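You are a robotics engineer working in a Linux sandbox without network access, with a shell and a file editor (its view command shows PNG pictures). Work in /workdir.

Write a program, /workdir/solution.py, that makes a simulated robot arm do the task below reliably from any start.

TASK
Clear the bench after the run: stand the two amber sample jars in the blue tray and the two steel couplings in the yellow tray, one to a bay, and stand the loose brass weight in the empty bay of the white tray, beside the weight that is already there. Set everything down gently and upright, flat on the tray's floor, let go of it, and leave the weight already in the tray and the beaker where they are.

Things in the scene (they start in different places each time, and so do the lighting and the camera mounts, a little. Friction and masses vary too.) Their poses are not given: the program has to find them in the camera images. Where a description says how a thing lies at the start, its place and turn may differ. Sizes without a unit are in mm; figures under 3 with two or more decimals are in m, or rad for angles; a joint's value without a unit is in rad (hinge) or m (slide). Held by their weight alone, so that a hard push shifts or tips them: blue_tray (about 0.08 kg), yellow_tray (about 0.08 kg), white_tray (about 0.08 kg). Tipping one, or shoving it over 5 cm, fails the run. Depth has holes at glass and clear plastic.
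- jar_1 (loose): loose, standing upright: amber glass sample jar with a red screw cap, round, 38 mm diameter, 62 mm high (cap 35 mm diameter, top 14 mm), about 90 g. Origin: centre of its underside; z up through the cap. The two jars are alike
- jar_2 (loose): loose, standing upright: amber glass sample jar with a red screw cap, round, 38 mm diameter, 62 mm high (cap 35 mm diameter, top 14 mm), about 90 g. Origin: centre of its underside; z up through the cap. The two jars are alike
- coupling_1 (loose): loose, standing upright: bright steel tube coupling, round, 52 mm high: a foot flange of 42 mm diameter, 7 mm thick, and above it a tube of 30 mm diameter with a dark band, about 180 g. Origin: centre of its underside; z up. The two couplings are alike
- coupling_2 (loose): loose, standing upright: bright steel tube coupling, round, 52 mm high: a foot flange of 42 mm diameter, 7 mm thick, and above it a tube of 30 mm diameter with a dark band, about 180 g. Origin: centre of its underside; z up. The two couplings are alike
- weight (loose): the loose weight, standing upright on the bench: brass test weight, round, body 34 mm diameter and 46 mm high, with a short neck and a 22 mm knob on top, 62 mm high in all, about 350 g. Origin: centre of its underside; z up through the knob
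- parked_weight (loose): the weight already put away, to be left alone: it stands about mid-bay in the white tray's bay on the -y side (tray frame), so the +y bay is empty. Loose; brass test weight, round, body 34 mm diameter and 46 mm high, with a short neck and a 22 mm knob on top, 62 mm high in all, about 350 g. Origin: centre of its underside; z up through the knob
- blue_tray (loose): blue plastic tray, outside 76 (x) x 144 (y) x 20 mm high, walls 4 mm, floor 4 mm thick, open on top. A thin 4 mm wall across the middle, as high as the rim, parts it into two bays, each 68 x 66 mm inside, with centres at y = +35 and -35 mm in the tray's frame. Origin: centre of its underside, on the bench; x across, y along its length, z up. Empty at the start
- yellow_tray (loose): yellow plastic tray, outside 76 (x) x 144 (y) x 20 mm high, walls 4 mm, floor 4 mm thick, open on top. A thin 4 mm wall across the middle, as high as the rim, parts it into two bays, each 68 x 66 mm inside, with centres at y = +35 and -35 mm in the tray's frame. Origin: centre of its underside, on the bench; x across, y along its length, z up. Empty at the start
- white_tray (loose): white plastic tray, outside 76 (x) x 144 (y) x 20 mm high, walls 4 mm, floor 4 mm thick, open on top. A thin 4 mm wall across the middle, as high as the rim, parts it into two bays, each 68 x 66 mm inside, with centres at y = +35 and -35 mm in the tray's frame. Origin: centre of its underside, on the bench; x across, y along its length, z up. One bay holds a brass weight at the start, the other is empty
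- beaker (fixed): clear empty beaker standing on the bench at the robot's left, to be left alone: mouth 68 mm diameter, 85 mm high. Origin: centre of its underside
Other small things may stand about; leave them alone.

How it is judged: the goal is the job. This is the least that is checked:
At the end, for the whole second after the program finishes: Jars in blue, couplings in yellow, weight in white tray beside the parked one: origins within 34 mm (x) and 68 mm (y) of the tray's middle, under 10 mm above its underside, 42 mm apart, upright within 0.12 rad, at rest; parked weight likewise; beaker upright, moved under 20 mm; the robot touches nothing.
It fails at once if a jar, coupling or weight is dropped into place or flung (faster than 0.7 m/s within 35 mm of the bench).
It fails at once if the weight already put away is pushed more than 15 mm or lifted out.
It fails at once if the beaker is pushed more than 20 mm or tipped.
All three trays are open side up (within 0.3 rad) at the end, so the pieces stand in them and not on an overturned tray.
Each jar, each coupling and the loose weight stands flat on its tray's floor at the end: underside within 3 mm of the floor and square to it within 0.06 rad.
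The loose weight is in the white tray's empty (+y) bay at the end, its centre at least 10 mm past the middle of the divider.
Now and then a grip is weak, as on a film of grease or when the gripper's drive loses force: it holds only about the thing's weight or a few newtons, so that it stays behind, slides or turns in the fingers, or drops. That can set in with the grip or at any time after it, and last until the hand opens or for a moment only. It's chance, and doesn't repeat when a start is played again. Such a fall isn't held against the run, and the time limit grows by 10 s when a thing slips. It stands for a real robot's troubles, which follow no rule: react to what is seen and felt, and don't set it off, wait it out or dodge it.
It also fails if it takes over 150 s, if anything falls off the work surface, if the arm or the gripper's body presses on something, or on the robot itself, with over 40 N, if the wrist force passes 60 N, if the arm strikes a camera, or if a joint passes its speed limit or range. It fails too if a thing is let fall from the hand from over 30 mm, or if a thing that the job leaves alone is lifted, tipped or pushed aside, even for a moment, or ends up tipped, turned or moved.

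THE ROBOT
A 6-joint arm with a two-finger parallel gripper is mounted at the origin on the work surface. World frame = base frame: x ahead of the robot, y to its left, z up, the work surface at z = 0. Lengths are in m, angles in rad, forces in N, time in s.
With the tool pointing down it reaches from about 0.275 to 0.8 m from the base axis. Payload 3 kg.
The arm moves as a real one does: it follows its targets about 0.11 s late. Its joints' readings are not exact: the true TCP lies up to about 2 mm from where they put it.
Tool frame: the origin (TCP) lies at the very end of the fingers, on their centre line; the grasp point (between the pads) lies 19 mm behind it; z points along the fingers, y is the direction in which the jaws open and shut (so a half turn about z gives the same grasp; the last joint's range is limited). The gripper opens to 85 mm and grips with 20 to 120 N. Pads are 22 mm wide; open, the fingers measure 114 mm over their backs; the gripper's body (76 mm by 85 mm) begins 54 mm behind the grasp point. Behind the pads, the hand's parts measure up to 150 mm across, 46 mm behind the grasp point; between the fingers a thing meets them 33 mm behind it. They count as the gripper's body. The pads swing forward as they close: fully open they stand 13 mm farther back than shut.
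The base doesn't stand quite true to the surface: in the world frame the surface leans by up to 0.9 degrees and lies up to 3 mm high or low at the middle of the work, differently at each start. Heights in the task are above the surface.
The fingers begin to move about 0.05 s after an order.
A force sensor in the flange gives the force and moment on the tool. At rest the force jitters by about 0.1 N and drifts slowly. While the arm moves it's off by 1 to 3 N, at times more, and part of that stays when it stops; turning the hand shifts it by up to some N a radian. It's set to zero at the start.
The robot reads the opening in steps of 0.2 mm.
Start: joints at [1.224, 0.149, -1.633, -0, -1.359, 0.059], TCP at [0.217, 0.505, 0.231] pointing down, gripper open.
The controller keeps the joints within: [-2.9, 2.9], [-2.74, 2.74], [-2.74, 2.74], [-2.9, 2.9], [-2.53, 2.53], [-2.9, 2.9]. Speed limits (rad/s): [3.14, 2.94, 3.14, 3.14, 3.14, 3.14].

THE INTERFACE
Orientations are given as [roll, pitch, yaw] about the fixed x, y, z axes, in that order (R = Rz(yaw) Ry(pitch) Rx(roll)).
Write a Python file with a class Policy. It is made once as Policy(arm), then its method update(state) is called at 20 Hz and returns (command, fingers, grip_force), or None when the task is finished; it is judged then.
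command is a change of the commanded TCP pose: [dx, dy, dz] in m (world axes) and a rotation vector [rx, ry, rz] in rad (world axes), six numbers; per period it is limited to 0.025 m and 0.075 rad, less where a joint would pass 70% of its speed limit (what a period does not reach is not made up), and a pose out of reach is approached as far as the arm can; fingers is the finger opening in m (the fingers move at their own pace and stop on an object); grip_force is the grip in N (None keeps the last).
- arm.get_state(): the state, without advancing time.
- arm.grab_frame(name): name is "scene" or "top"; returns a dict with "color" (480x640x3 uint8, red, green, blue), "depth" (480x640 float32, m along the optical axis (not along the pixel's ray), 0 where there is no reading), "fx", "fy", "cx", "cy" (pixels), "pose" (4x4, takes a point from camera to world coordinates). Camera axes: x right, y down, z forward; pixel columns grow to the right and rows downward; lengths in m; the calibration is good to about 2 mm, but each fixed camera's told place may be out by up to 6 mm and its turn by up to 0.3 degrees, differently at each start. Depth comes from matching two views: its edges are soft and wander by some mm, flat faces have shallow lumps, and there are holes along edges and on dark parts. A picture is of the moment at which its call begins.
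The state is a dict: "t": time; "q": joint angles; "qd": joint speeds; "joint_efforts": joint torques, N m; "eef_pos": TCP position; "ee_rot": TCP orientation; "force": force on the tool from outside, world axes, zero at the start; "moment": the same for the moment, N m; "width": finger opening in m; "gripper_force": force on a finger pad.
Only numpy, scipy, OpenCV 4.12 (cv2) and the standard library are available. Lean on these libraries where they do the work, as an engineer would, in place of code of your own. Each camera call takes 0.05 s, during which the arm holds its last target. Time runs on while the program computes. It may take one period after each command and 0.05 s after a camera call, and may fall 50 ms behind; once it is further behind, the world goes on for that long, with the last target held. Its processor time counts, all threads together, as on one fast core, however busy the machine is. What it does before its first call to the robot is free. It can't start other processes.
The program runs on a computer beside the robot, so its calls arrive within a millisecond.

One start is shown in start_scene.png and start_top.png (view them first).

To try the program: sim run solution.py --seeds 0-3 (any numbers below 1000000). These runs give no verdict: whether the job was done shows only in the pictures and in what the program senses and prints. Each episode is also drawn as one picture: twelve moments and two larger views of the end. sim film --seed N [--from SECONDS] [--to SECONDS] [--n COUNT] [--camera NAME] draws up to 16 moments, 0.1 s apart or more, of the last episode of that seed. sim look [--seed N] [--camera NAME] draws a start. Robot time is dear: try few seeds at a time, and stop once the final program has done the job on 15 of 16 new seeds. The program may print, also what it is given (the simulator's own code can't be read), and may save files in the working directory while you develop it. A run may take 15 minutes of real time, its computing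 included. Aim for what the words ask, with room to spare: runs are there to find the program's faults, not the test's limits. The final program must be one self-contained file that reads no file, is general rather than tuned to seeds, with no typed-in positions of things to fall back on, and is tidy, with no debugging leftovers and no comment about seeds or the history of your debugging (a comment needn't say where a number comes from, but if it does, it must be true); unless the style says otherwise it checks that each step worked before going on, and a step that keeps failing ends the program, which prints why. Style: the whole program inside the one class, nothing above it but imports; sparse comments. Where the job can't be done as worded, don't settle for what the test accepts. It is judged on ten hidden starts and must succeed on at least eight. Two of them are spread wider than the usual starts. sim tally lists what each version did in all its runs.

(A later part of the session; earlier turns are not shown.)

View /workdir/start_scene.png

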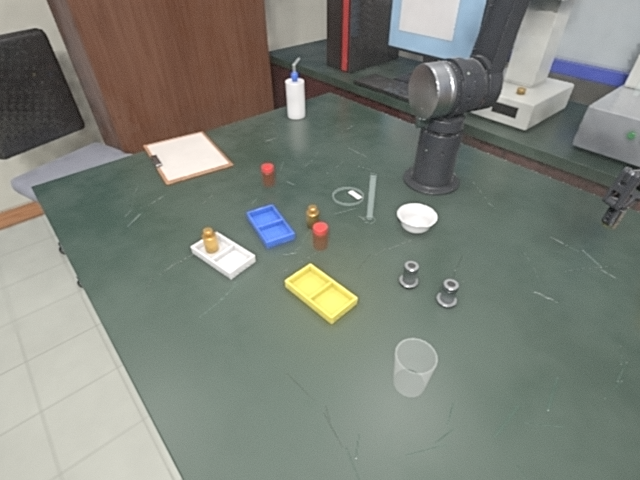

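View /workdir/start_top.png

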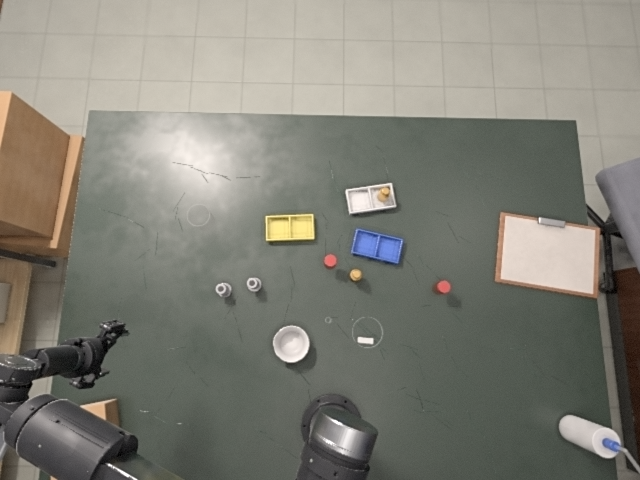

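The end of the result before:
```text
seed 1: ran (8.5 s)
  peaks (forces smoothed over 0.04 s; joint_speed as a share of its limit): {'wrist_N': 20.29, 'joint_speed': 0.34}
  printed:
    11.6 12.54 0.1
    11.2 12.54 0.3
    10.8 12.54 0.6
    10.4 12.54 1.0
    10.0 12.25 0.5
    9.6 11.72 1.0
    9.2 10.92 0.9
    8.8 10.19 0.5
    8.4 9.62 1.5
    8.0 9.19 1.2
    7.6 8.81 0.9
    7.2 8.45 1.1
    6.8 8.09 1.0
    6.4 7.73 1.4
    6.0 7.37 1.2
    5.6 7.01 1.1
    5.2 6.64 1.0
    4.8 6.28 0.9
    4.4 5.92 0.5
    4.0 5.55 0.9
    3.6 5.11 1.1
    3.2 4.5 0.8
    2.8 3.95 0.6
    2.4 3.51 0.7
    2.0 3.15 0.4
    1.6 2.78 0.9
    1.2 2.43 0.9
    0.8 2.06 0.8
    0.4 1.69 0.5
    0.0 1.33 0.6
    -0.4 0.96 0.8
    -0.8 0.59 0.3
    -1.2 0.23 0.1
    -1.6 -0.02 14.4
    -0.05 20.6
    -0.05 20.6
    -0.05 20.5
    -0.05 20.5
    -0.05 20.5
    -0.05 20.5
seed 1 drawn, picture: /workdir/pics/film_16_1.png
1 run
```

```bash
cd /workdir; cat > solution.py <<'E'
from itertools import product
from types import SimpleNamespace as Record

import cv2
import numpy as np
from scipy import ndimage, sparse
from scipy.optimize import least_squares, linear_sum_assignment
from scipy.sparse.csgraph import dijkstra
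from scipy.spatial.transform import Rotation


class Policy:
    """Look, move one piece, look again, until all five stand in their bays.

    Poses are in the bench frame, whose plane z = 0 is the work surface.
    """

    DT = 0.05
    TIME_LIMIT = 150.0
    MAX_TRIES = 5
    GRIP = 40.0
    UP = np.array([0.0, 0.0, 1.0])

    # Round things as stacks of (radius, bottom, top); tint is (r - g, g - b) / (r + g + b).
    KINDS = {
        "jar": Record(shape=((0.019, 0, 0.048), (0.0175, 0.03, 0.062)), height=0.062,
                      width=0.038, tint=(0.28, 0.0), count=2, tray="blue"),
        "coupling": Record(shape=((0.021, 0, 0.007), (0.015, 0, 0.052)), height=0.052,
                           width=0.030, tint=(0.0, 0.0), count=2, tray="yellow"),
        "weight": Record(shape=((0.017, 0, 0.046), (0.011, 0.03, 0.062)), height=0.062,
                         width=0.034, tint=(0.10, 0.15), count=2, tray="white"),
    }
    TRAY_TINTS = {"blue": (-0.08, -0.22), "yellow": (0.04, 0.22), "white": (0.0, 0.0)}
    FLOOR, RIM, BAY_Y = 0.004, 0.020, 0.035
    TRAY_HALF = np.array([0.038, 0.072])
    BEAKER_RADIUS, BEAKER_HEIGHT = 0.036, 0.085

    # The wrist's outline back from the TCP; each joint's axis and the link that follows it.
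    WRIST = ((0.0375, 0.10, 0.173), (0.0255, 0.10, 0.30))
    LINKS = np.array([[(0, 0, 1), (0, 0.0181, 0.283)], [(0, 1, 0), (0, 0, 0.3768)],
                      [(0, -1, 0), (0, 0, 0.5043)], [(0, 0, 1), (0, -0.0504, 0)],
                      [(0, -1, 0), (0, 0, 0.3186)], [(0, 0, 1), (0, 0, 0)]])
    JOINT_RANGE = np.array([2.9, 2.74, 2.74, 2.9, 2.53, 2.9])

    CELL, GRID = 0.004, (200, 360)
    CORNER = np.array([0.12, -0.72])

    def __init__(self, arm):
        self.arm = arm
        self.cells = self.CORNER + self.CELL * np.moveaxis(np.indices(self.GRID), 0, -1)
        self.bench_rot, self.bench_pos = np.eye(3), np.zeros(3)
        self.camera_fix = {"top": np.eye(4), "scene": np.eye(4)}
        self.glass = np.zeros(self.GRID)
        self.fingers = 0.085
        self.deadline = self.TIME_LIMIT
        self.steps = self.run()

    def update(self, state):
        self.state = state
        try:
            command = next(self.steps, None)
        except RuntimeError as reason:
            print(f"Stopped at {state['t']:.1f} s: {reason}")
            return None
        return None if command is None else (command, self.fingers, self.GRIP)

    # ---- The job ----

    def run(self):
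        yield from self.calibrate()
        tries = dict.fromkeys(self.KINDS, 0)
        fewest = {name: kind.count for name, kind in self.KINDS.items()}
        while True:
            yield from self.survey()
            todo = [p for p in self.pieces if not self.is_put_away(p)]
            if not todo:
                print(f"Done at {self.state['t']:.1f} s: every piece stands in its bay.")
                return
            if self.state["t"] > self.deadline - 13:
                raise RuntimeError(f"no time left for {[p.name for p in todo]}")
            for name in self.KINDS:
                left = sum(p.name == name for p in todo)
                if left < fewest[name]:
                    fewest[name], tries[name] = left, 0
            piece, pick, place = self.plan(todo, tries)
            tries[piece.name] += 1
            trouble = yield from self.transfer(piece, pick, place)
            if trouble:
                print(f"{self.state['t']:.1f} s: the {piece.name} {trouble}; looking again.")
            yield from self.travel(*self.home)

    def calibrate(self):
        """Level both cameras on the bench, match them to each other, then to the wrist."""
        views = {name: self.view(name) for name in self.camera_fix}
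        normals = []
        for name, view in views.items():
            normal, height = self.fit_plane(view.xyz[view.solid][::7])
            self.camera_fix[name][:3, :3] = self.swing(normal).T
            self.camera_fix[name][2, 3] = -height
            normals.append(normal)
        self.bench_rot = self.swing(self.unit(sum(normals)))
        self.pos, self.rot = self.measured_pose()

        top, scene = self.view("top"), self.view("scene")
        shifts = [self.fit_upright(scene.points, p.kind, p.base)[0] - p.base
                  for p in self.find_pieces([top], self.find_trays([top]), fallen=False)]
        if len(shifts) < 3:
            raise RuntimeError("too few pieces are seen to match the two cameras")
        self.camera_fix["top"][:3, 3] += np.median(shifts, axis=0)
        views = yield from self.survey()
        self.glass = self.find_glass(views)

        home_pos, home_rot = self.pos, self.rot
        middle = np.mean([t.base for t in self.trays + self.pieces], axis=0)
        yield from self.travel(middle + 0.12 * self.UP, home_rot)
        yield from self.wait(0.3)
        error = self.wrist_error()
        self.bench_pos = -self.bench_rot @ error
        self.pos = self.pos + error
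        self.home = (home_pos + error, home_rot)
        self.fresh = True

    def survey(self):
        if getattr(self, "fresh", False):
            self.fresh = False
            return None
        for _ in range(4):
            views = [self.view("top"), self.view("scene")]
            self.points = np.vstack([v.points for v in views])
            self.trays = self.find_trays(views)
            self.pieces = self.find_pieces(views, self.trays)
            missing = ["tray"] * (len(self.TRAY_TINTS) - len(self.trays))
            missing += self.missing(self.pieces)
            yield from self.wait(0.5 if missing else self.DT)
            if not missing:
                return views
        raise RuntimeError(f"cannot find {missing}")

    def is_put_away(self, piece):
        tray = self.tray_under(piece.base, self.trays)
        return piece.standing and tray is not None and tray.name == piece.kind.tray

    def transfer(self, piece, pick, place):
        """Move one piece. Returns what went wrong, or None."""
        path = self.carry_path(piece, pick, place)
        self.fingers = pick.opening
        yield from self.travel(pick.pos - 0.06 * pick.rot[:, 2], pick.rot)
        yield from self.settle()
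        blocked = yield from self.move(pick.pos, speed=0.05, stop=self.touch_test(6.0))
        if blocked:
            yield from self.back_off()
            return "could not be reached without touching something"

        yield from self.move_fingers(piece.kind.width - 0.004, 0.06)
        self.fingers = 0.0
        yield from self.wait(0.4)
        held = self.state["width"]
        if abs(held - piece.kind.width) > 0.005:
            yield from self.release(pick.opening)
            return f"was not gripped properly (jaws at {held * 1000:.0f} mm)"

        def slipped():
            return abs(self.state["width"] - held) > 0.002

        if (yield from self.move(path[0], speed=0.07, stop=slipped)):
            yield from self.rescue(piece, place.opening)
            return "slipped while being lifted"
        if (yield from self.move(path, place.rot, speed=0.16, stop=slipped)):
            yield from self.rescue(piece, place.opening)
            return "slipped while being carried"
        landed = yield from self.set_down(place.pos)
        yield from self.release(place.opening)
        return None if landed else "left the fingers on the way down"

    def set_down(self, pos):
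        """Lower until the piece is felt to land, allowing for its having slid in the fingers."""
        yield from self.move(pos + min(0.032, self.pos[2] - pos[2]) * self.UP, speed=0.08)
        yield from self.wait(0.25)
        touched = self.touch_test(3.0)
        for height, speed in ((0.004, 0.016), (-0.012, 0.005)):
            if pos[2] + height < self.pos[2] and (yield from self.move(
                    pos + height * self.UP, speed=speed, stop=lambda: touched() or self.is_empty())):
                yield from self.move(np.append(self.pos[:2], self.measured_pose()[0][2]))
                return not self.is_empty()
        raise RuntimeError("felt nothing under the piece where it should stand")

    def rescue(self, piece, opening):
        """After a slip, stand the piece down close by if it still hangs in the fingers."""
        self.deadline += 10
        yield from self.wait(0.3)
        if not self.is_empty():
            spot = next(iter(self.free_spots(piece, self.pos, 0.03)), None)
            if spot is None:
                raise RuntimeError("no room to put down a slipping piece")
            if np.linalg.norm(spot[:2] - self.pos[:2]) > 0.006:
                height = max(self.pos[2], 0.095)
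                yield from self.move([(*self.pos[:2], height), (*spot[:2], height)], speed=0.1)
            yield from self.set_down(np.append(self.pos[:2], 0.028))
        yield from self.release(opening)

    def release(self, opening):
        yield from self.move_fingers(opening, 0.08)
        yield from self.wait(0.25)
        if self.state["width"] < opening - 0.005:
            yield from self.wait(0.5)
            if self.state["gripper_force"] > 10:
                raise RuntimeError("the fingers do not open")
        yield from self.back_off()

    def back_off(self):
        yield from self.move(self.pos - 0.06 * self.rot[:, 2], speed=0.15)

    def is_empty(self):
        return self.state["width"] < 0.008

    def touch_test(self, threshold):
        """A test for a sudden rise of the upward force, which ignores the sensor's drift."""
        history = [self.state["force"][2]]

        def touched():
            history.append(self.state["force"][2])
            return history[-1] - np.median(history[-13:-1]) > threshold
        return touched

    # ---- Motion ----

    def measured_pose(self):
        rot = Rotation.from_euler("xyz", self.state["ee_rot"]).as_matrix()
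        return self.bench_rot.T @ (self.state["eef_pos"] - self.bench_pos), self.bench_rot.T @ rot

    def wait(self, seconds):
        for _ in range(round(seconds / self.DT)):
            yield np.zeros(6)

    def move_fingers(self, opening, speed):
        start = self.state["width"]
        count = int(abs(opening - start) / speed / self.DT) + 1
        for width in np.linspace(start, opening, count + 1)[1:]:
            self.fingers = float(width)
            yield np.zeros(6)

    def move(self, path, rot=None, speed=0.45, stop=None):
        """Follow a point or polyline while turning evenly. Returns True if stopped early."""
        path = np.vstack([self.pos, path])
        knots = np.append(0, np.cumsum(np.linalg.norm(np.diff(path, axis=0), axis=1) + 1e-9))
        turn = np.zeros(3) if rot is None else self.rotvec(rot @ self.rot.T)
        count = int(max(knots[-1] / speed, np.linalg.norm(turn) / 1.1) / self.DT) + 1
        ramp = min(count, 8, 1 + int(speed / 0.025))
        shares = np.convolve(np.ones(count), np.ones(ramp)) / (count * ramp)
        for share, along in zip(shares, np.cumsum(shares) * knots[-1]):
            pos = np.array([np.interp(along, knots, column) for column in path.T])
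            step = pos - self.pos
            self.pos, self.rot = pos, self.matrix(share * turn) @ self.rot
            yield np.append(self.bench_rot @ step, self.bench_rot @ turn * share)
            if stop and stop():
                return True
        return False

    def travel(self, pos, rot):
        """Go up, over and down with an empty hand."""
        heights = ndimage.maximum_filter(self.height_map(self.obstacles()), 41)
        line = np.linspace(self.pos, pos, 60)
        cruise = max(heights[self.cell_of(line)].max() + 0.04, 0.12)
        over = [(*p[:2], max(p[2], cruise)) for p in (self.pos, pos)]
        path = np.array([self.pos, *over, pos])
        dense = np.vstack([np.linspace(a, b, int(np.linalg.norm(b - a) / 0.004) + 2)
                           for a, b in zip(path, path[1:])])
        yield from self.move(self.rounded(dense, 5), rot)

    def settle(self):
        """Wait for the arm, and make up for any motion that the controller dropped."""
        goal = self.pos, self.rot
        for _ in range(3):
            yield from self.wait(0.3)
            pos, rot = self.measured_pose()
            if (np.linalg.norm(pos - goal[0]) < 0.0025
                    and np.linalg.norm(self.rotvec(rot @ goal[1].T)) < 0.02):
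                return
            self.pos, self.rot = pos, rot
            yield from self.move(*goal, speed=0.1)
        raise RuntimeError("the arm does not reach its target")

    def can_follow(self, poses):
        """Whether the joints stay in range and away from singularities through these poses."""
        q = np.array(self.state["q"])
        poses = [(self.pos, self.rot), *poses]
        for (p0, r0), (p1, r1) in zip(poses, poses[1:]):
            for share in np.repeat(np.linspace(0.1, 1, 10), 2):
                pos, rot, origins, axes = np.zeros(3), np.eye(3), [], []
                for angle, (axis, link) in zip(q, self.LINKS):
                    origins.append(pos)
                    axes.append(rot @ axis)
                    rot = rot @ self.matrix(angle * axis)
                    pos = pos + rot @ link
                want = self.matrix(share * self.rotvec(r1 @ r0.T)) @ r0
                error = np.append(p0 + share * (p1 - p0) - pos,
                                  self.rotvec(want @ (rot * [-1, -1, 1]).T))
                jacobian = np.hstack([np.cross(axes, pos - origins), axes]).T
                q += np.linalg.solve(jacobian, error)
                if np.any(abs(q) > self.JOINT_RANGE - 0.15) or max(q[2], q[4]) > -0.25:
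                    return False
        return True

    # ---- Planning ----

    def plan(self, todo, tries):
        """Choose the piece that is easiest to get at, with its pick and place poses."""
        options = [(p, self.pick_options(p)) for p in todo if tries[p.name] < self.MAX_TRIES]
        if not options:
            raise RuntimeError(f"{self.MAX_TRIES} tries in a row failed for {[p.name for p in todo]}")
        options = [(p, picks) for p, picks in options if picks]
        for piece, picks in sorted(options, key=lambda o: o[1][0].cost + 0.1 * tries[o[0].name]):
            for pick in picks[:40]:
                if not self.can_follow([(pick.pos, pick.rot)]):
                    continue
                for place in self.place_options(piece, pick)[:8]:
                    if self.can_follow([(pick.pos, pick.rot), (place.pos, place.rot)]):
                        return piece, pick, place
        raise RuntimeError(f"found no safe way to move {[p.name for p in todo]}")

    def pick_options(self, piece):
        # A hold is (slant of the fingers to the piece's axis, height on that axis, finger depth).
        holds = [(0.0, 0.036, 0.014), (0.0, 0.036, 0.006)]
        if not piece.standing:
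            holds += [(sign * slant, 0.032, depth) for slant, sign, depth in
                      product((0.8, 1.05), (1, -1), (0.008, 0.002))]
        obstacles = self.obstacles(piece)
        options = []
        for hold, spare in product(holds, (0.026, 0.014)):
            for option in self.hand_poses(piece.base, piece.axis, hold,
                                          piece.kind.width + spare, obstacles):
                option.cost += 10 * (0.026 - spare) + 20 * (0.014 - hold[2]) + 0.1 * abs(hold[0])
                option.cost += 0.01 * np.linalg.norm(self.rotvec(option.rot * [1, -1, -1]))
                if option.rot[2, 2] < -0.6:
                    options.append(option)
        return sorted(options, key=lambda o: o.cost)

    def place_options(self, piece, pick):
        """Into a free bay; a fallen piece, or one with no free bay, goes on the bench first."""
        tray = next(t for t in self.trays if t.name == piece.kind.tray)
        others = np.array([p.base + p.axis * p.kind.height / 2 for p in self.pieces if p is not piece])
        bays = [tray.base + tray.rot @ (0, side * self.BAY_Y, self.FLOOR) for side in (1, -1)]
        spots = [b for b in bays if np.linalg.norm((others - b)[:, :2], axis=1).min() > 0.045]
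        if not spots or not piece.standing:
            spots = self.free_spots(piece, piece.base, 0.075)[:1]
        obstacles = self.obstacles(piece)
        options = []
        for spot in spots:
            for option in self.hand_poses(spot, self.UP, pick.hold, piece.kind.width + 0.018, obstacles):
                option.cost += 0.03 * np.linalg.norm(self.rotvec(option.rot @ pick.rot.T))
                # The far bay is filled first, so that nothing is carried past a full one.
                option.cost -= 0.5 * np.linalg.norm(spot - piece.base)
                options.append(option)
        return sorted(options, key=lambda o: o.cost)

    def hand_poses(self, base, axis, hold, opening, obstacles):
        """Collision-free hand poses all around a piece's axis, costed by their clearance."""
        slant, height, depth = hold
        near = obstacles[np.linalg.norm((obstacles - base)[:, :2], axis=1) < (0.25 if slant else 0.12)]
        low = near[:, 2] < self.RIM + 0.006
        for roll in np.radians(np.arange(0, 360, 10)):
            rot = (self.swing(axis) @ self.matrix(roll * self.UP)) * [1, -1, -1] @ self.matrix((0, slant, 0))
            pos = base + height * axis + depth * rot[:, 2]
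            boxes = self.hand_boxes(opening)
            lowest = pos[2] - boxes[:, :2] @ abs(rot[2, :2]) - boxes[:, 2] * rot[2, 2]
            if lowest.min() < 0.003 or rot[2, 2] > -0.4:
                continue
            local = (near - pos) @ rot
            outside = np.column_stack([abs(local[:, :2]), local[:, 2]])[:, None] - boxes * [1, 1, -1]
            gaps = (np.linalg.norm(np.maximum(outside, 0), axis=2) + np.minimum(outside.max(2), 0)).min(1)
            tall_gap, low_gap = gaps[~low].min(initial=1), gaps[low].min(initial=1)
            if tall_gap > 0.002 and low_gap > 0:
                cost = np.exp(-tall_gap / 0.010) + 0.3 * np.exp(-low_gap / 0.004)
                yield Record(pos=pos, rot=rot, hold=hold, opening=opening, cost=cost)

    @staticmethod
    def hand_boxes(opening):
        """Boxes (half x, half y, start behind the TCP) that run back along the approach."""
        half = opening / 2
        return np.array([(0.011, half + 0.0145, 0.002), (0.015, half + 0.029, 0.036),
                         (0.020, half + 0.036, 0.055), (0.020, max(0.068, half + 0.036), 0.070),
                         (0.038, 0.043, 0.073)])

    def obstacles(self, ignore=None):
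        """Points on everything that stands on the bench, bar one piece."""
        points = self.points[~self.on_trays(self.points, self.trays)]
        for piece in self.pieces:
            points = points[self.distance(points, piece.kind.shape, piece.base, piece.axis) > 0.010]
        parts = [points, np.dstack([self.cells, self.glass])[self.glass > 0]]
        for tray in self.trays:
            flat = np.mgrid[-9:10, -17.5:18].reshape(2, -1).T * 0.004
            rim = flat[self.wall_distance(flat) < 0.0021]
            parts.append(tray.base + rim @ tray.rot[:, :2].T + self.RIM * self.UP)
        angles = np.radians(np.arange(0, 360, 15))
        for piece in self.pieces:
            if piece is not ignore:
                ring = np.column_stack([np.cos(angles), np.sin(angles)]) @ self.swing(piece.axis)[:, :2].T
                parts += [piece.base + radius * ring + z * piece.axis
                          for radius, bottom, top in piece.kind.shape for z in np.linspace(bottom, top, 4)]
        return np.vstack(parts)

    def free_spots(self, piece, near, radius):
        """Reachable places on the bench with this much room around them, nearest first."""
        room = ndimage.distance_transform_edt(self.height_map(self.obstacles(piece)) == 0) * self.CELL
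        reach = np.linalg.norm(self.cells, axis=2)
        spots = self.cells[(room > radius) & (reach > 0.35) & (reach < 0.72)]
        order = np.argsort(np.linalg.norm(spots - near[:2], axis=1))
        return np.column_stack([spots[order], np.zeros(len(spots))])

    def carry_path(self, piece, pick, place):
        """A low path for the TCP that goes around things rather than over them where it can."""
        heights = self.height_map(self.obstacles(piece))
        if not piece.standing:
            under = ndimage.maximum_filter(heights, 61)[self.cell_of(np.linspace(pick.pos, place.pos))]
            return np.array([(*p[:2], under.max() + 0.06) for p in (pick.pos, place.pos)])
        under = np.maximum(self.widen(heights, 0.040), self.widen(heights, 0.075) - 0.065)
        toll = 1 + 60 * ndimage.gaussian_filter(under, 2) + 60 * under
        index = np.arange(toll.size).reshape(self.GRID)
        moves = [(index[1:], index[:-1], 1), (index[:, 1:], index[:, :-1], 1),
                 (index[1:, 1:], index[:-1, :-1], 2 ** 0.5), (index[1:, :-1], index[:-1, 1:], 2 ** 0.5)]
        graph = sum(sparse.csr_matrix((length * (toll.flat[a] + toll.flat[b]).ravel(), (a.ravel(), b.ravel())),
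                                      shape=(toll.size, toll.size)) for a, b, length in moves)
        goal = index[self.cell_of(place.pos)]
        _, towards = dijkstra(graph, directed=False, indices=goal, return_predecessors=True)
        nodes = [index[self.cell_of(pick.pos)]]
        while nodes[-1] != goal:
            nodes.append(towards[nodes[-1]])
        route = self.rounded(np.vstack([pick.pos[:2], self.cells.reshape(-1, 2)[nodes], place.pos[:2]]), 4)
        along = np.append(0, np.cumsum(np.linalg.norm(np.diff(route, axis=0), axis=1)))
        ramped = (under[self.cell_of(route)] - 0.7 * abs(along[:, None] - along)).max(1)
        return np.column_stack([route, ramped + 0.032 + pick.pos[2] - piece.base[2]])

    # ---- Vision ----

    def view(self, name):
        """Three averaged frames as bench-frame points; `points` are those that stand proud."""
        frames = [self.arm.grab_frame(name) for _ in range(3)]
        frame = frames[-1]
        readings = sum((f["depth"] > 0).astype(np.float32) for f in frames)
        depth = sum(f["depth"] for f in frames) / np.maximum(readings, 1)
        pose = (self.camera_fix[name] @ frame["pose"]).astype(np.float32)
        lens = np.array([[frame["fx"], 0, frame["cx"]], [0, frame["fy"], frame["cy"]], [0, 0, 1]])
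        pixels = np.dstack(np.indices(depth.shape, np.float32)[::-1])
        rays = cv2.transform(pixels, pose[:3, :3] @ np.linalg.inv(lens))
        xyz = rays * depth[..., None] + pose[:3, 3]
        # Readings on steep depth edges hang in mid-air, so they are left out.
        cross = cv2.getStructuringElement(cv2.MORPH_CROSS, (3, 3))
        jump = cv2.dilate(depth, cross) - cv2.erode(np.where(depth > 0, depth, np.float32(9)), cross)
        inside = cv2.inRange(xyz, (*self.cells[0, 0], -0.03), (*self.cells[-1, -1], 0.16)) > 0
        solid = inside & (depth > 0) & (jump < 6 * depth / frame["fx"])
        proud = solid & (xyz[..., 2] > 0.009)
        proud &= cv2.boxFilter(proud.astype(np.uint8), -1, (3, 3), normalize=False) > 2
        red, green, blue = cv2.split(frame["color"].astype(np.float32))
        tint = np.dstack([red - green, green - blue]) / (red + green + blue + 1)[..., None]
        return Record(xyz=xyz, solid=solid, points=xyz[proud], tints=tint[proud], holes=readings == 0,
                      red=tint[..., 0] - tint[..., 1] > 0.15, rays=rays, eye=pose[:3, 3],
                      projection=lens @ np.linalg.inv(pose)[:3])

    def fit_plane(self, points):
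        points = points[np.linalg.norm(points[:, :2], axis=1) < 0.8]
        terms = np.column_stack([points[:, :2], np.ones(len(points))])
        plane = np.zeros(3)
        for tolerance in (0.025, 0.010, 0.005, 0.004):
            keep = abs(terms @ plane - points[:, 2]) < tolerance
            plane = np.linalg.lstsq(terms[keep], points[keep, 2], rcond=None)[0]
        return self.unit(np.append(-plane[:2], 1)), plane[2]

    def wrist_error(self):
        """Where the scene camera sees the wrist, less where the joints put it."""
        pos, rot = self.measured_pose()
        frames = [self.arm.grab_frame("scene") for _ in range(3)]
        clouds = []
        for f in frames:
            v, u = np.nonzero(ndimage.binary_erosion(f["depth"] > 0, iterations=2))
            pose = self.camera_fix["scene"] @ f["pose"]
            rays = np.column_stack([(u - f["cx"]) / f["fx"], (v - f["cy"]) / f["fy"], np.ones(len(u))])
            clouds.append(rays * f["depth"][v, u, None] @ pose[:3, :3].T + pose[:3, 3])
        points = np.vstack(clouds)
        local = (points - pos) @ rot
        points = points[(np.hypot(*local[:, :2].T) < 0.05) & (abs(local[:, 2] + 0.19) < 0.055)]
        if len(points) < 300:
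            raise RuntimeError("the scene camera does not see the wrist")
        fit = self.robust_fit(lambda e: self.distance(points, self.WRIST, pos + e, -rot[:, 2]), np.zeros(3))
        return fit.x

    def find_trays(self, views):
        points, tints = np.vstack([v.points for v in views]), np.vstack([v.tints for v in views])
        rim = points[:, 2] < self.RIM + 0.004
        points, tints = points[rim], tints[rim]
        image = (self.height_map(points) > 0).astype(np.float32)
        window = np.moveaxis(np.mgrid[-23:24, -23:24], 0, -1) * self.CELL
        yaws = np.radians(np.arange(0, 180, 6))
        scores = []
        for yaw in yaws:
            gap = self.wall_distance(window @ self.matrix(yaw * self.UP)[:2, :2])
            on, off = gap < 0.003, (gap > 0.010) & (gap < 0.018)
            scores.append(cv2.filter2D(image, -1, on / on.sum() - off / off.sum()))
        score, best = np.max(scores, axis=0), np.argmax(scores, axis=0)
        trays = []
        while len(trays) < len(self.TRAY_TINTS) and score.max() > 0.45:
            peak = np.unravel_index(score.argmax(), self.GRID)
            score[np.linalg.norm(self.cells - self.cells[peak], axis=2) < 0.076] = 0
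            start = np.append(self.cells[peak], yaws[best[peak]])

            def gaps(pose, which):
                return self.wall_distance((points[which, :2] - pose[:2]) @ self.matrix(pose[2] * self.UP)[:2, :2])
            near = gaps(start, slice(None)) < 0.008
            pose = self.robust_fit(lambda pose: gaps(pose, near), start, 0.004).x
            trays.append(Record(base=np.append(pose[:2], 0), rot=self.matrix(pose[2] * self.UP),
                                tint=np.median(tints[near], axis=0)))
        mismatch = [[np.linalg.norm(t.tint - tint) for tint in self.TRAY_TINTS.values()] for t in trays]
        for i, j in zip(*linear_sum_assignment(np.reshape(mismatch, (-1, len(self.TRAY_TINTS))))):
            trays[i].name = list(self.TRAY_TINTS)[j]
        return trays

    def find_pieces(self, views, trays, fallen=True):
        """Fit a piece to each raised spot: standing ones first, then any that have fallen."""
        points, tints = np.vstack([v.points for v in views]), np.vstack([v.tints for v in views])
        free = ~self.on_trays(points, trays) & (points[:, 2] < 0.10)
        pieces = []
        for standing in (True, False) if fallen else (True,):
            found = []
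            heights = self.height_map(points[free])
            labels, count = ndimage.label(heights > (0.044 if standing else 0.025), np.ones((3, 3)))
            for label in range(1, count + 1):
                spot = self.cells[labels == label]
                if len(spot) < 10 or np.ptp(spot, axis=0).max() > 0.13:
                    continue
                seeds = [spot.mean(0)]
                if np.ptp(spot, axis=0).max() > (0.045 if standing else 0.075):
                    spread = np.linalg.svd(spot - seeds[0], full_matrices=False)[0][:, 0]
                    seeds = [spot[spread > 0].mean(0), spot[spread <= 0].mean(0)]
                for seed in seeds:
                    offset = np.linalg.norm(points[:, :2] - seed, axis=1)
                    crown = free & (offset < 0.015) & (points[:, 2] > (0.04 if standing else 0.02))
                    if crown.sum() < 8:
                        continue
                    tint = np.mean(tints[crown], axis=0)
                    name = min(self.KINDS, key=lambda n: np.linalg.norm(tint - self.KINDS[n].tint))
                    if name not in self.missing(pieces):
                        continue
                    kind, near = self.KINDS[name], points[free & (offset < 0.05)]
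                    if standing:
                        floor = self.FLOOR if self.tray_under(seed, trays) else 0.0
                        axis, (base, misfit) = self.UP, self.fit_upright(near, kind, np.append(seed, floor))
                    else:
                        base, axis, misfit = self.fit_fallen(near, name, views)
                    found.append(Record(name=name, kind=kind, base=base, axis=axis,
                                        standing=standing, misfit=misfit, tint=tint))
            for piece in sorted(found, key=lambda p: p.misfit):
                own = free & (self.distance(points, piece.kind.shape, piece.base, piece.axis) < 0.007)
                if piece.misfit < 0.003 and piece.name in self.missing(pieces) and own.sum() > 20:
                    pieces.append(piece)
                    free &= ~own
        return pieces

    def missing(self, pieces):
        return [name for name, kind in self.KINDS.items() if sum(p.name == name for p in pieces) < kind.count]

    def fit_upright(self, points, kind, base):
        points = points[(np.linalg.norm((points - base)[:, :2], axis=1) < 0.032) & (points[:, 2] > 0.025)]
        if len(points) < 10:
            return base, np.inf
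        fit = self.robust_fit(lambda xy: self.distance(points, kind.shape, np.append(xy, base[2]), self.UP),
                              points[points[:, 2] > points[:, 2].max() - 0.010, :2].mean(0))
        return np.append(fit.x, base[2]), np.percentile(abs(fit.fun), 75)

    def fit_fallen(self, points, name, views):
        return points.mean(0), self.UP, np.inf

    def find_glass(self, views):
        """Height of clear things: columns that fall on depth holes in both views."""
        glass, solid = np.zeros(self.GRID), np.ones(self.GRID, bool)
        for piece in self.pieces:
            solid &= np.linalg.norm(self.cells - piece.base[:2], axis=2) > 0.028
        masks = [ndimage.binary_fill_holes(ndimage.binary_closing(v.holes, iterations=2)).astype(np.uint8)
                 for v in views]
        for z in np.arange(0.005, 0.2, 0.01):
            for view, mask in zip(views, masks):
                warp = view.projection @ [[0, self.CELL, self.CORNER[0]], [self.CELL, 0, self.CORNER[1]],
                                          [0, 0, z], [0, 0, 1]]
                solid &= cv2.warpPerspective(mask * 255, warp, self.GRID[::-1],
                                             flags=cv2.INTER_LINEAR | cv2.WARP_INVERSE_MAP) > 0
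            glass[solid] = z + 0.005
        labels, count = ndimage.label(glass > self.BEAKER_HEIGHT - 0.015)
        sizes = np.bincount(labels.ravel())[1:]
        if not count or sizes.max() < 50:
            raise RuntimeError("cannot find the beaker")
        offset = np.linalg.norm(self.cells - self.cells[labels == sizes.argmax() + 1].mean(0), axis=2)
        glass = self.widen(glass * (offset > self.BEAKER_RADIUS + 0.02), 0.008)
        glass[offset < self.BEAKER_RADIUS] = self.BEAKER_HEIGHT
        return glass

    # ---- Geometry ----

    @staticmethod
    def distance(points, shape, base, axis):
        """Signed distance from points to a stack of cylinders."""
        offset = points - base
        along = offset @ axis
        radial = np.sqrt(np.maximum((offset ** 2).sum(-1) - along ** 2, 0))
        gaps = [(radial - radius, np.maximum(bottom - along, along - top)) for radius, bottom, top in shape]
        return np.min([np.hypot(np.maximum(a, 0), np.maximum(b, 0)) + np.minimum(np.maximum(a, b), 0)
                       for a, b in gaps], axis=0)

    def wall_distance(self, xy):
        """Distance from points in a tray's frame to the centre line of its nearest wall."""
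        over = abs(xy) - (self.TRAY_HALF - 0.002)
        outer = abs(np.linalg.norm(np.maximum(over, 0), axis=-1) + np.minimum(over.max(-1), 0))
        return np.minimum(outer, np.hypot(np.maximum(over[..., 0], 0), xy[..., 1]))

    def over_tray(self, points, tray, margin):
        local = (points[..., :2] - tray.base[:2]) @ tray.rot[:2, :2]
        return np.all(abs(local) < self.TRAY_HALF + margin, axis=-1)

    def tray_under(self, point, trays):
        return next((t for t in trays if self.over_tray(point, t, -0.004)), None)

    def on_trays(self, points, trays):
        over = np.any([self.over_tray(points, t, 0.008) for t in trays], axis=0)
        return over & (points[:, 2] < self.RIM + 0.005)

    def cell_of(self, points):
        index = np.rint((points[..., :2] - self.CORNER) / self.CELL).astype(int)
        return tuple(np.clip(index, 0, np.subtract(self.GRID, 1)).T)

    def height_map(self, points):
        heights = np.zeros(self.GRID)
        np.maximum.at(heights, self.cell_of(points), points[:, 2])
        return heights

    def widen(self, heights, radius):
        size = 2 * round(radius / self.CELL) + 1
        return cv2.dilate(heights, cv2.getStructuringElement(cv2.MORPH_ELLIPSE, (size, size)))

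    @staticmethod
    def rounded(path, sigma):
        padded = np.pad(path, ((4 * sigma, 4 * sigma), (0, 0)), mode="edge")
        return ndimage.gaussian_filter1d(padded, sigma, axis=0, mode="nearest")

    @staticmethod
    def robust_fit(residuals, start, scale=0.002):
        return least_squares(residuals, np.asarray(start, float), loss="cauchy", f_scale=scale, max_nfev=30)

    @staticmethod
    def unit(vector):
        return vector / np.linalg.norm(vector)

    @staticmethod
    def matrix(rotvec):
        return cv2.Rodrigues(np.asarray(rotvec, float))[0]

    @staticmethod
    def rotvec(matrix):
        return Rotation.from_matrix(matrix).as_rotvec()

    def swing(self, axis):
        """The shortest rotation that takes z to this axis."""
        heading = np.arctan2(axis[1], axis[0])
        return self.matrix(np.arccos(np.clip(axis[2], -1, 1)) * np.array([-np.sin(heading), np.cos(heading), 0]))
E
cat > off.py <<'E'
import pickle,sys,time,numpy as np,cv2,glob
from solution import Policy
np.set_printoptions(precision=3,suppress=True,linewidth=200)
class Arm:
    def __init__(s,d): s.d=d;s.i=0
    def grab_frame(s,n): s.i+=1; return s.d[n][s.i%len(s.d[n])]
class P(Policy):
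    def wrist_error(s): return np.zeros(3)
    def travel(s,*a): yield np.zeros(6)
ims=[]
for fn in sorted(glob.glob('data/cap*.pkl')):
    d=pickle.load(open(fn,'rb'));p=P(Arm(d));p.state=d['state'];t=time.process_time()
    try: list(p.calibrate())
    except RuntimeError as e: print(fn,'ERR',e);continue
    t1=time.process_time()
    print(fn,p.camera_fix['top'][:3,3],[(t.name,t.tint) for t in p.trays])
    print('   ',[(q.name[0],round(float(q.misfit)*1e3,1),getattr(q,'tint',0)) for q in p.pieces])
    im=cv2.applyColorMap(np.clip(p.height_map(p.obstacles())/.15*255,0,255).astype(np.uint8),cv2.COLORMAP_TURBO)
    todo=[q for q in p.pieces if not p.is_put_away(q)];o=[]
    while todo:
        q,a,b=p.plan(todo,dict.fromkeys(p.KINDS,0));path=p.carry_path(q,a,b);im[p.cell_of(path)]=255
        o.append((q.name[0],round(float(a.cost),2),a.hold[2],round(a.opening,3),round(float(path[:,2].max()),3)))
        q.base=b.pos*[1,1,0]+[0,0,.004];todo=[x for x in todo if x is not q]
    print('   ',o,round(t1-t,2),round(time.process_time()-t1,2))
    ims.append(im[160:10:-1,300:50:-1])
cv2.imwrite('pics/plan.png',cv2.resize(np.vstack([np.hstack(ims[i:i+3]) for i in range(0,min(12,len(ims)//3*3),3)]),None,fx=2.5,fy=2.5,interpolation=cv2.INTER_NEAREST))
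E
OMP_NUM_THREADS=1 python3 off.py
```

View /workdir/pics/plan.png

```text
data/cap00.pkl [-0.012 -0.001 -0.002] [('blue', array([-0.063, -0.166], dtype=float32)), ('yellow', array([0.023, 0.155], dtype=float32)), ('white', array([0.006, 0.012], dtype=float32))]
    [('c', 1.2, array([-0.009,  0.004], dtype=float32)), ('w', 1.6, array([0.07 , 0.125], dtype=float32)), ('j', 1.7, array([0.242, 0.011], dtype=float32)), ('w', 1.7, array([0.069, 0.113], dtype=float32)), ('c', 1.9, array([-0.006,  0.008], dtype=float32)), ('j', 1.9, array([0.25 , 0.012], dtype=float32))]
    [('j', 0.0, 0.014, 0.064, 0.074), ('j', 0.0, 0.014, 0.064, 0.074), ('c', 0.0, 0.014, 0.056, 0.074), ('w', 0.03, 0.014, 0.06, 0.074), ('c', 0.03, 0.014, 0.056, 0.074)] 0.49 0.75
data/cap01.pkl [ 0.003 -0.01  -0.009] [('blue', array([-0.074, -0.183], dtype=float32)), ('yellow', array([0.021, 0.172], dtype=float32)), ('white', array([-0.002,  0.024], dtype=float32))]
    [('j', 1.3, array([0.268, 0.007], dtype=float32)), ('c', 1.4, array([-0.002,  0.011], dtype=float32)), ('w', 1.6, array([0.103, 0.137], dtype=float32)), ('w', 1.8, array([0.095, 0.126], dtype=float32)), ('c', 1.8, array([-0.008,  0.007], dtype=float32)), ('j', 2.1, array([0.253, 0.017], dtype=float32))]
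    [('j', 0.0, 0.014, 0.064, 0.074), ('c', 0.02, 0.014, 0.056, 0.074), ('w', 0.02, 0.014, 0.06, 0.074), ('c', 0.06, 0.014, 0.056, 0.074), ('j', 0.22, 0.014, 0.064, 0.074)] 0.47 0.89
data/cap02.pkl [-0.011  0.004  0.001] [('yellow', array([0.045, 0.155], dtype=float32)), ('blue', array([-0.057, -0.174], dtype=float32)), ('white', array([0.004, 0.01 ], dtype=float32))]
    [('j', 1.2, array([0.249, 0.007], dtype=float32)), ('w', 1.4, array([0.08 , 0.129], dtype=float32)), ('c', 1.4, array([0.005, 0.007], dtype=float32)), ('j', 1.4, array([0.239, 0.009], dtype=float32)), ('c', 1.9, array([0.006, 0.009], dtype=float32)), ('w', 2.0, array([0.087, 0.126], dtype=float32))]
    [('j', 0.0, 0.014, 0.064, 0.074), ('j', 0.01, 0.014, 0.064, 0.074), ('c', 0.01, 0.014, 0.056, 0.074), ('w', 0.01, 0.014, 0.06, 0.074), ('c', 0.01, 0.014, 0.056, 0.074)] 0.44 0.75
data/cap03.pkl [0.001 0.004 0.002] [('blue', array([-0.078, -0.174], dtype=float32)), ('white', array([0.001, 0.021], dtype=float32)), ('yellow', array([0.041, 0.159], dtype=float32))]
    [('c', 1.1, array([0.006, 0.009], dtype=float32)), ('c', 1.3, array([0.006, 0.008], dtype=float32)), ('w', 1.5, array([0.08 , 0.133], dtype=float32)), ('w', 2.0, array([0.072, 0.124], dtype=float32)), ('j', 2.1, array([0.274, 0.01 ], dtype=float32)), ('j', 2.4, array([0.258, 0.014], dtype=float32))]
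    [('w', 0.0, 0.014, 0.06, 0.074), ('j', 0.0, 0.014, 0.064, 0.074), ('c', 0.0, 0.014, 0.056, 0.074), ('c', 0.07, 0.014, 0.056, 0.074), ('j', 0.31, 0.014, 0.064, 0.084)] 0.43 0.68
data/cap04.pkl [-0.002 -0.001 -0.007] [('blue', array([-0.053, -0.138], dtype=float32)), ('yellow', array([0.044, 0.139], dtype=float32)), ('white', array([0.006, 0.013], dtype=float32))]
    [('c', 1.3, array([0.007, 0.   ], dtype=float32)), ('c', 1.5, array([0.008, 0.004], dtype=float32)), ('j', 1.5, array([0.218, 0.015], dtype=float32)), ('j', 1.7, array([0.205, 0.01 ], dtype=float32)), ('w', 2.1, array([0.087, 0.136], dtype=float32)), ('w', 2.5, array([0.068, 0.119], dtype=float32))]
    [('c', 0.0, 0.014, 0.056, 0.074), ('j', 0.0, 0.014, 0.064, 0.074), ('w', 0.0, 0.014, 0.06, 0.074), ('j', 0.02, 0.014, 0.064, 0.074), ('c', 0.02, 0.014, 0.056, 0.074)] 0.43 0.74
data/cap05.pkl [ 0.001 -0.     0.003] [('blue', array([-0.059, -0.167], dtype=float32)), ('yellow', array([0.045, 0.148], dtype=float32)), ('white', array([0.003, 0.009], dtype=float32))]
    [('c', 1.0, array([ 0.004, -0.002], dtype=float32)), ('j', 1.2, array([0.262, 0.009], dtype=float32)), ('j', 1.5, array([0.269, 0.011], dtype=float32)), ('w', 1.5, array([0.078, 0.136], dtype=float32)), ('c', 1.9, array([ 0.005, -0.001], dtype=float32)), ('w', 1.9, array([0.063, 0.125], dtype=float32))]
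    [('c', 0.0, 0.014, 0.056, 0.074), ('c', 0.01, 0.014, 0.056, 0.074), ('j', 0.01, 0.014, 0.064, 0.074), ('j', 0.01, 0.014, 0.064, 0.074), ('w', 0.02, 0.014, 0.06, 0.074)] 0.41 0.87
data/cap06.pkl [ 0.004  0.003 -0.012] [('yellow', array([0.04 , 0.152], dtype=float32)), ('blue', array([-0.045, -0.148], dtype=float32)), ('white', array([0.008, 0.013], dtype=float32))]
    [('c', 1.2, array([0.008, 0.004], dtype=float32)), ('j', 1.2, array([0.189, 0.009], dtype=float32)), ('w', 1.3, array([0.078, 0.127], dtype=float32)), ('c', 1.4, array([ 0.009, -0.001], dtype=float32)), ('w', 1.9, array([0.076, 0.13 ], dtype=float32)), ('j', 1.9, array([0.226, 0.017], dtype=float32))]
    [('c', 0.0, 0.014, 0.056, 0.074), ('j', 0.0, 0.014, 0.064, 0.074), ('c', 0.0, 0.014, 0.056, 0.074), ('j', 0.04, 0.014, 0.064, 0.074), ('w', 0.05, 0.014, 0.06, 0.074)] 0.44 0.77
data/cap07.pkl [-0.006  0.003  0.004] [('blue', array([-0.072, -0.194], dtype=float32)), ('yellow', array([0.035, 0.169], dtype=float32)), ('white', array([0.007, 0.008], dtype=float32))]
    [('c', 1.1, array([-0.004,  0.009], dtype=float32)), ('c', 1.3, array([-0.  ,  0.01], dtype=float32)), ('w', 1.4, array([0.07 , 0.117], dtype=float32)), ('j', 1.8, array([0.268, 0.011], dtype=float32)), ('j', 2.2, array([0.279, 0.01 ], dtype=float32)), ('w', 2.3, array([0.069, 0.123], dtype=float32))]
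    [('c', 0.0, 0.014, 0.056, 0.074), ('c', 0.0, 0.014, 0.056, 0.074), ('j', 0.0, 0.014, 0.064, 0.074), ('j', 0.01, 0.014, 0.064, 0.074), ('w', 0.01, 0.014, 0.06, 0.074)] 0.4 0.7
data/cap08.pkl [ 0.003  0.001 -0.005] [('yellow', array([0.021, 0.143], dtype=float32)), ('blue', array([-0.044, -0.136], dtype=float32)), ('white', array([0.002, 0.024], dtype=float32))]
    [('c', 1.3, array([-0.002,  0.007], dtype=float32)), ('j', 1.4, array([0.262, 0.01 ], dtype=float32)), ('c', 1.7, array([-0.001,  0.003], dtype=float32)), ('w', 1.7, array([0.037, 0.108], dtype=float32)), ('w', 1.8, array([0.067, 0.13 ], dtype=float32)), ('j', 1.9, array([0.179, 0.013], dtype=float32))]
    [('j', 0.0, 0.014, 0.064, 0.074), ('c', 0.0, 0.014, 0.056, 0.074), ('c', 0.0, 0.014, 0.056, 0.074), ('j', 0.02, 0.014, 0.064, 0.074), ('w', 0.02, 0.014, 0.06, 0.074)] 0.39 0.73
data/cap09.pkl [-0.012  0.003 -0.006] [('yellow', array([0.051, 0.146], dtype=float32)), ('blue', array([-0.056, -0.159], dtype=float32)), ('white', array([0.01 , 0.014], dtype=float32))]
    [('c', 1.3, array([0.   , 0.007], dtype=float32)), ('c', 1.4, array([-0.007,  0.006], dtype=float32)), ('j', 1.6, array([0.238, 0.008], dtype=float32)), ('w', 1.7, array([0.08 , 0.127], dtype=float32)), ('j', 1.8, array([0.235, 0.014], dtype=float32)), ('w', 2.0, array([0.072, 0.134], dtype=float32))]
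    [('c', 0.0, 0.014, 0.056, 0.074), ('j', 0.0, 0.014, 0.064, 0.074), ('w', 0.0, 0.014, 0.06, 0.074), ('j', 0.01, 0.014, 0.064, 0.074), ('c', 0.02, 0.014, 0.056, 0.074)] 0.4 0.71
data/cap10.pkl [-0.003  0.005 -0.005] [('blue', array([-0.06 , -0.156], dtype=float32)), ('yellow', array([0.012, 0.162], dtype=float32)), ('white', array([0.008, 0.011], dtype=float32))]
    [('c', 1.6, array([-0.004,  0.002], dtype=float32)), ('j', 1.6, array([0.256, 0.006], dtype=float32)), ('c', 1.8, array([0.001, 0.003], dtype=float32)), ('w', 1.8, array([0.08 , 0.128], dtype=float32)), ('w', 1.8, array([0.082, 0.12 ], dtype=float32)), ('j', 2.1, array([0.231, 0.014], dtype=float32))]
    [('c', 0.0, 0.014, 0.056, 0.074), ('w', 0.0, 0.014, 0.06, 0.074), ('j', 0.0, 0.014, 0.064, 0.074), ('c', 0.01, 0.014, 0.056, 0.074), ('j', 0.06, 0.014, 0.064, 0.074)] 0.39 0.82
data/cap11.pkl [ 0.    -0.003  0.002] [('yellow', array([0.017, 0.151], dtype=float32)), ('blue', array([-0.058, -0.164], dtype=float32)), ('white', array([0.004, 0.019], dtype=float32))]
    [('j', 1.3, array([0.191, 0.008], dtype=float32)), ('w', 1.5, array([0.086, 0.139], dtype=float32)), ('w', 1.6, array([0.085, 0.144], dtype=float32)), ('j', 1.6, array([0.251, 0.013], dtype=float32)), ('c', 1.8, array([-0.002, -0.   ], dtype=float32)), ('c', 2.1, array([0.002, 0.009], dtype=float32))]
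    [('c', 0.0, 0.014, 0.056, 0.074), ('j', 0.01, 0.014, 0.064, 0.074), ('w', 0.02, 0.014, 0.06, 0.074), ('j', 0.03, 0.014, 0.064, 0.074), ('c', 0.03, 0.014, 0.056, 0.074)] 0.39 0.81
```

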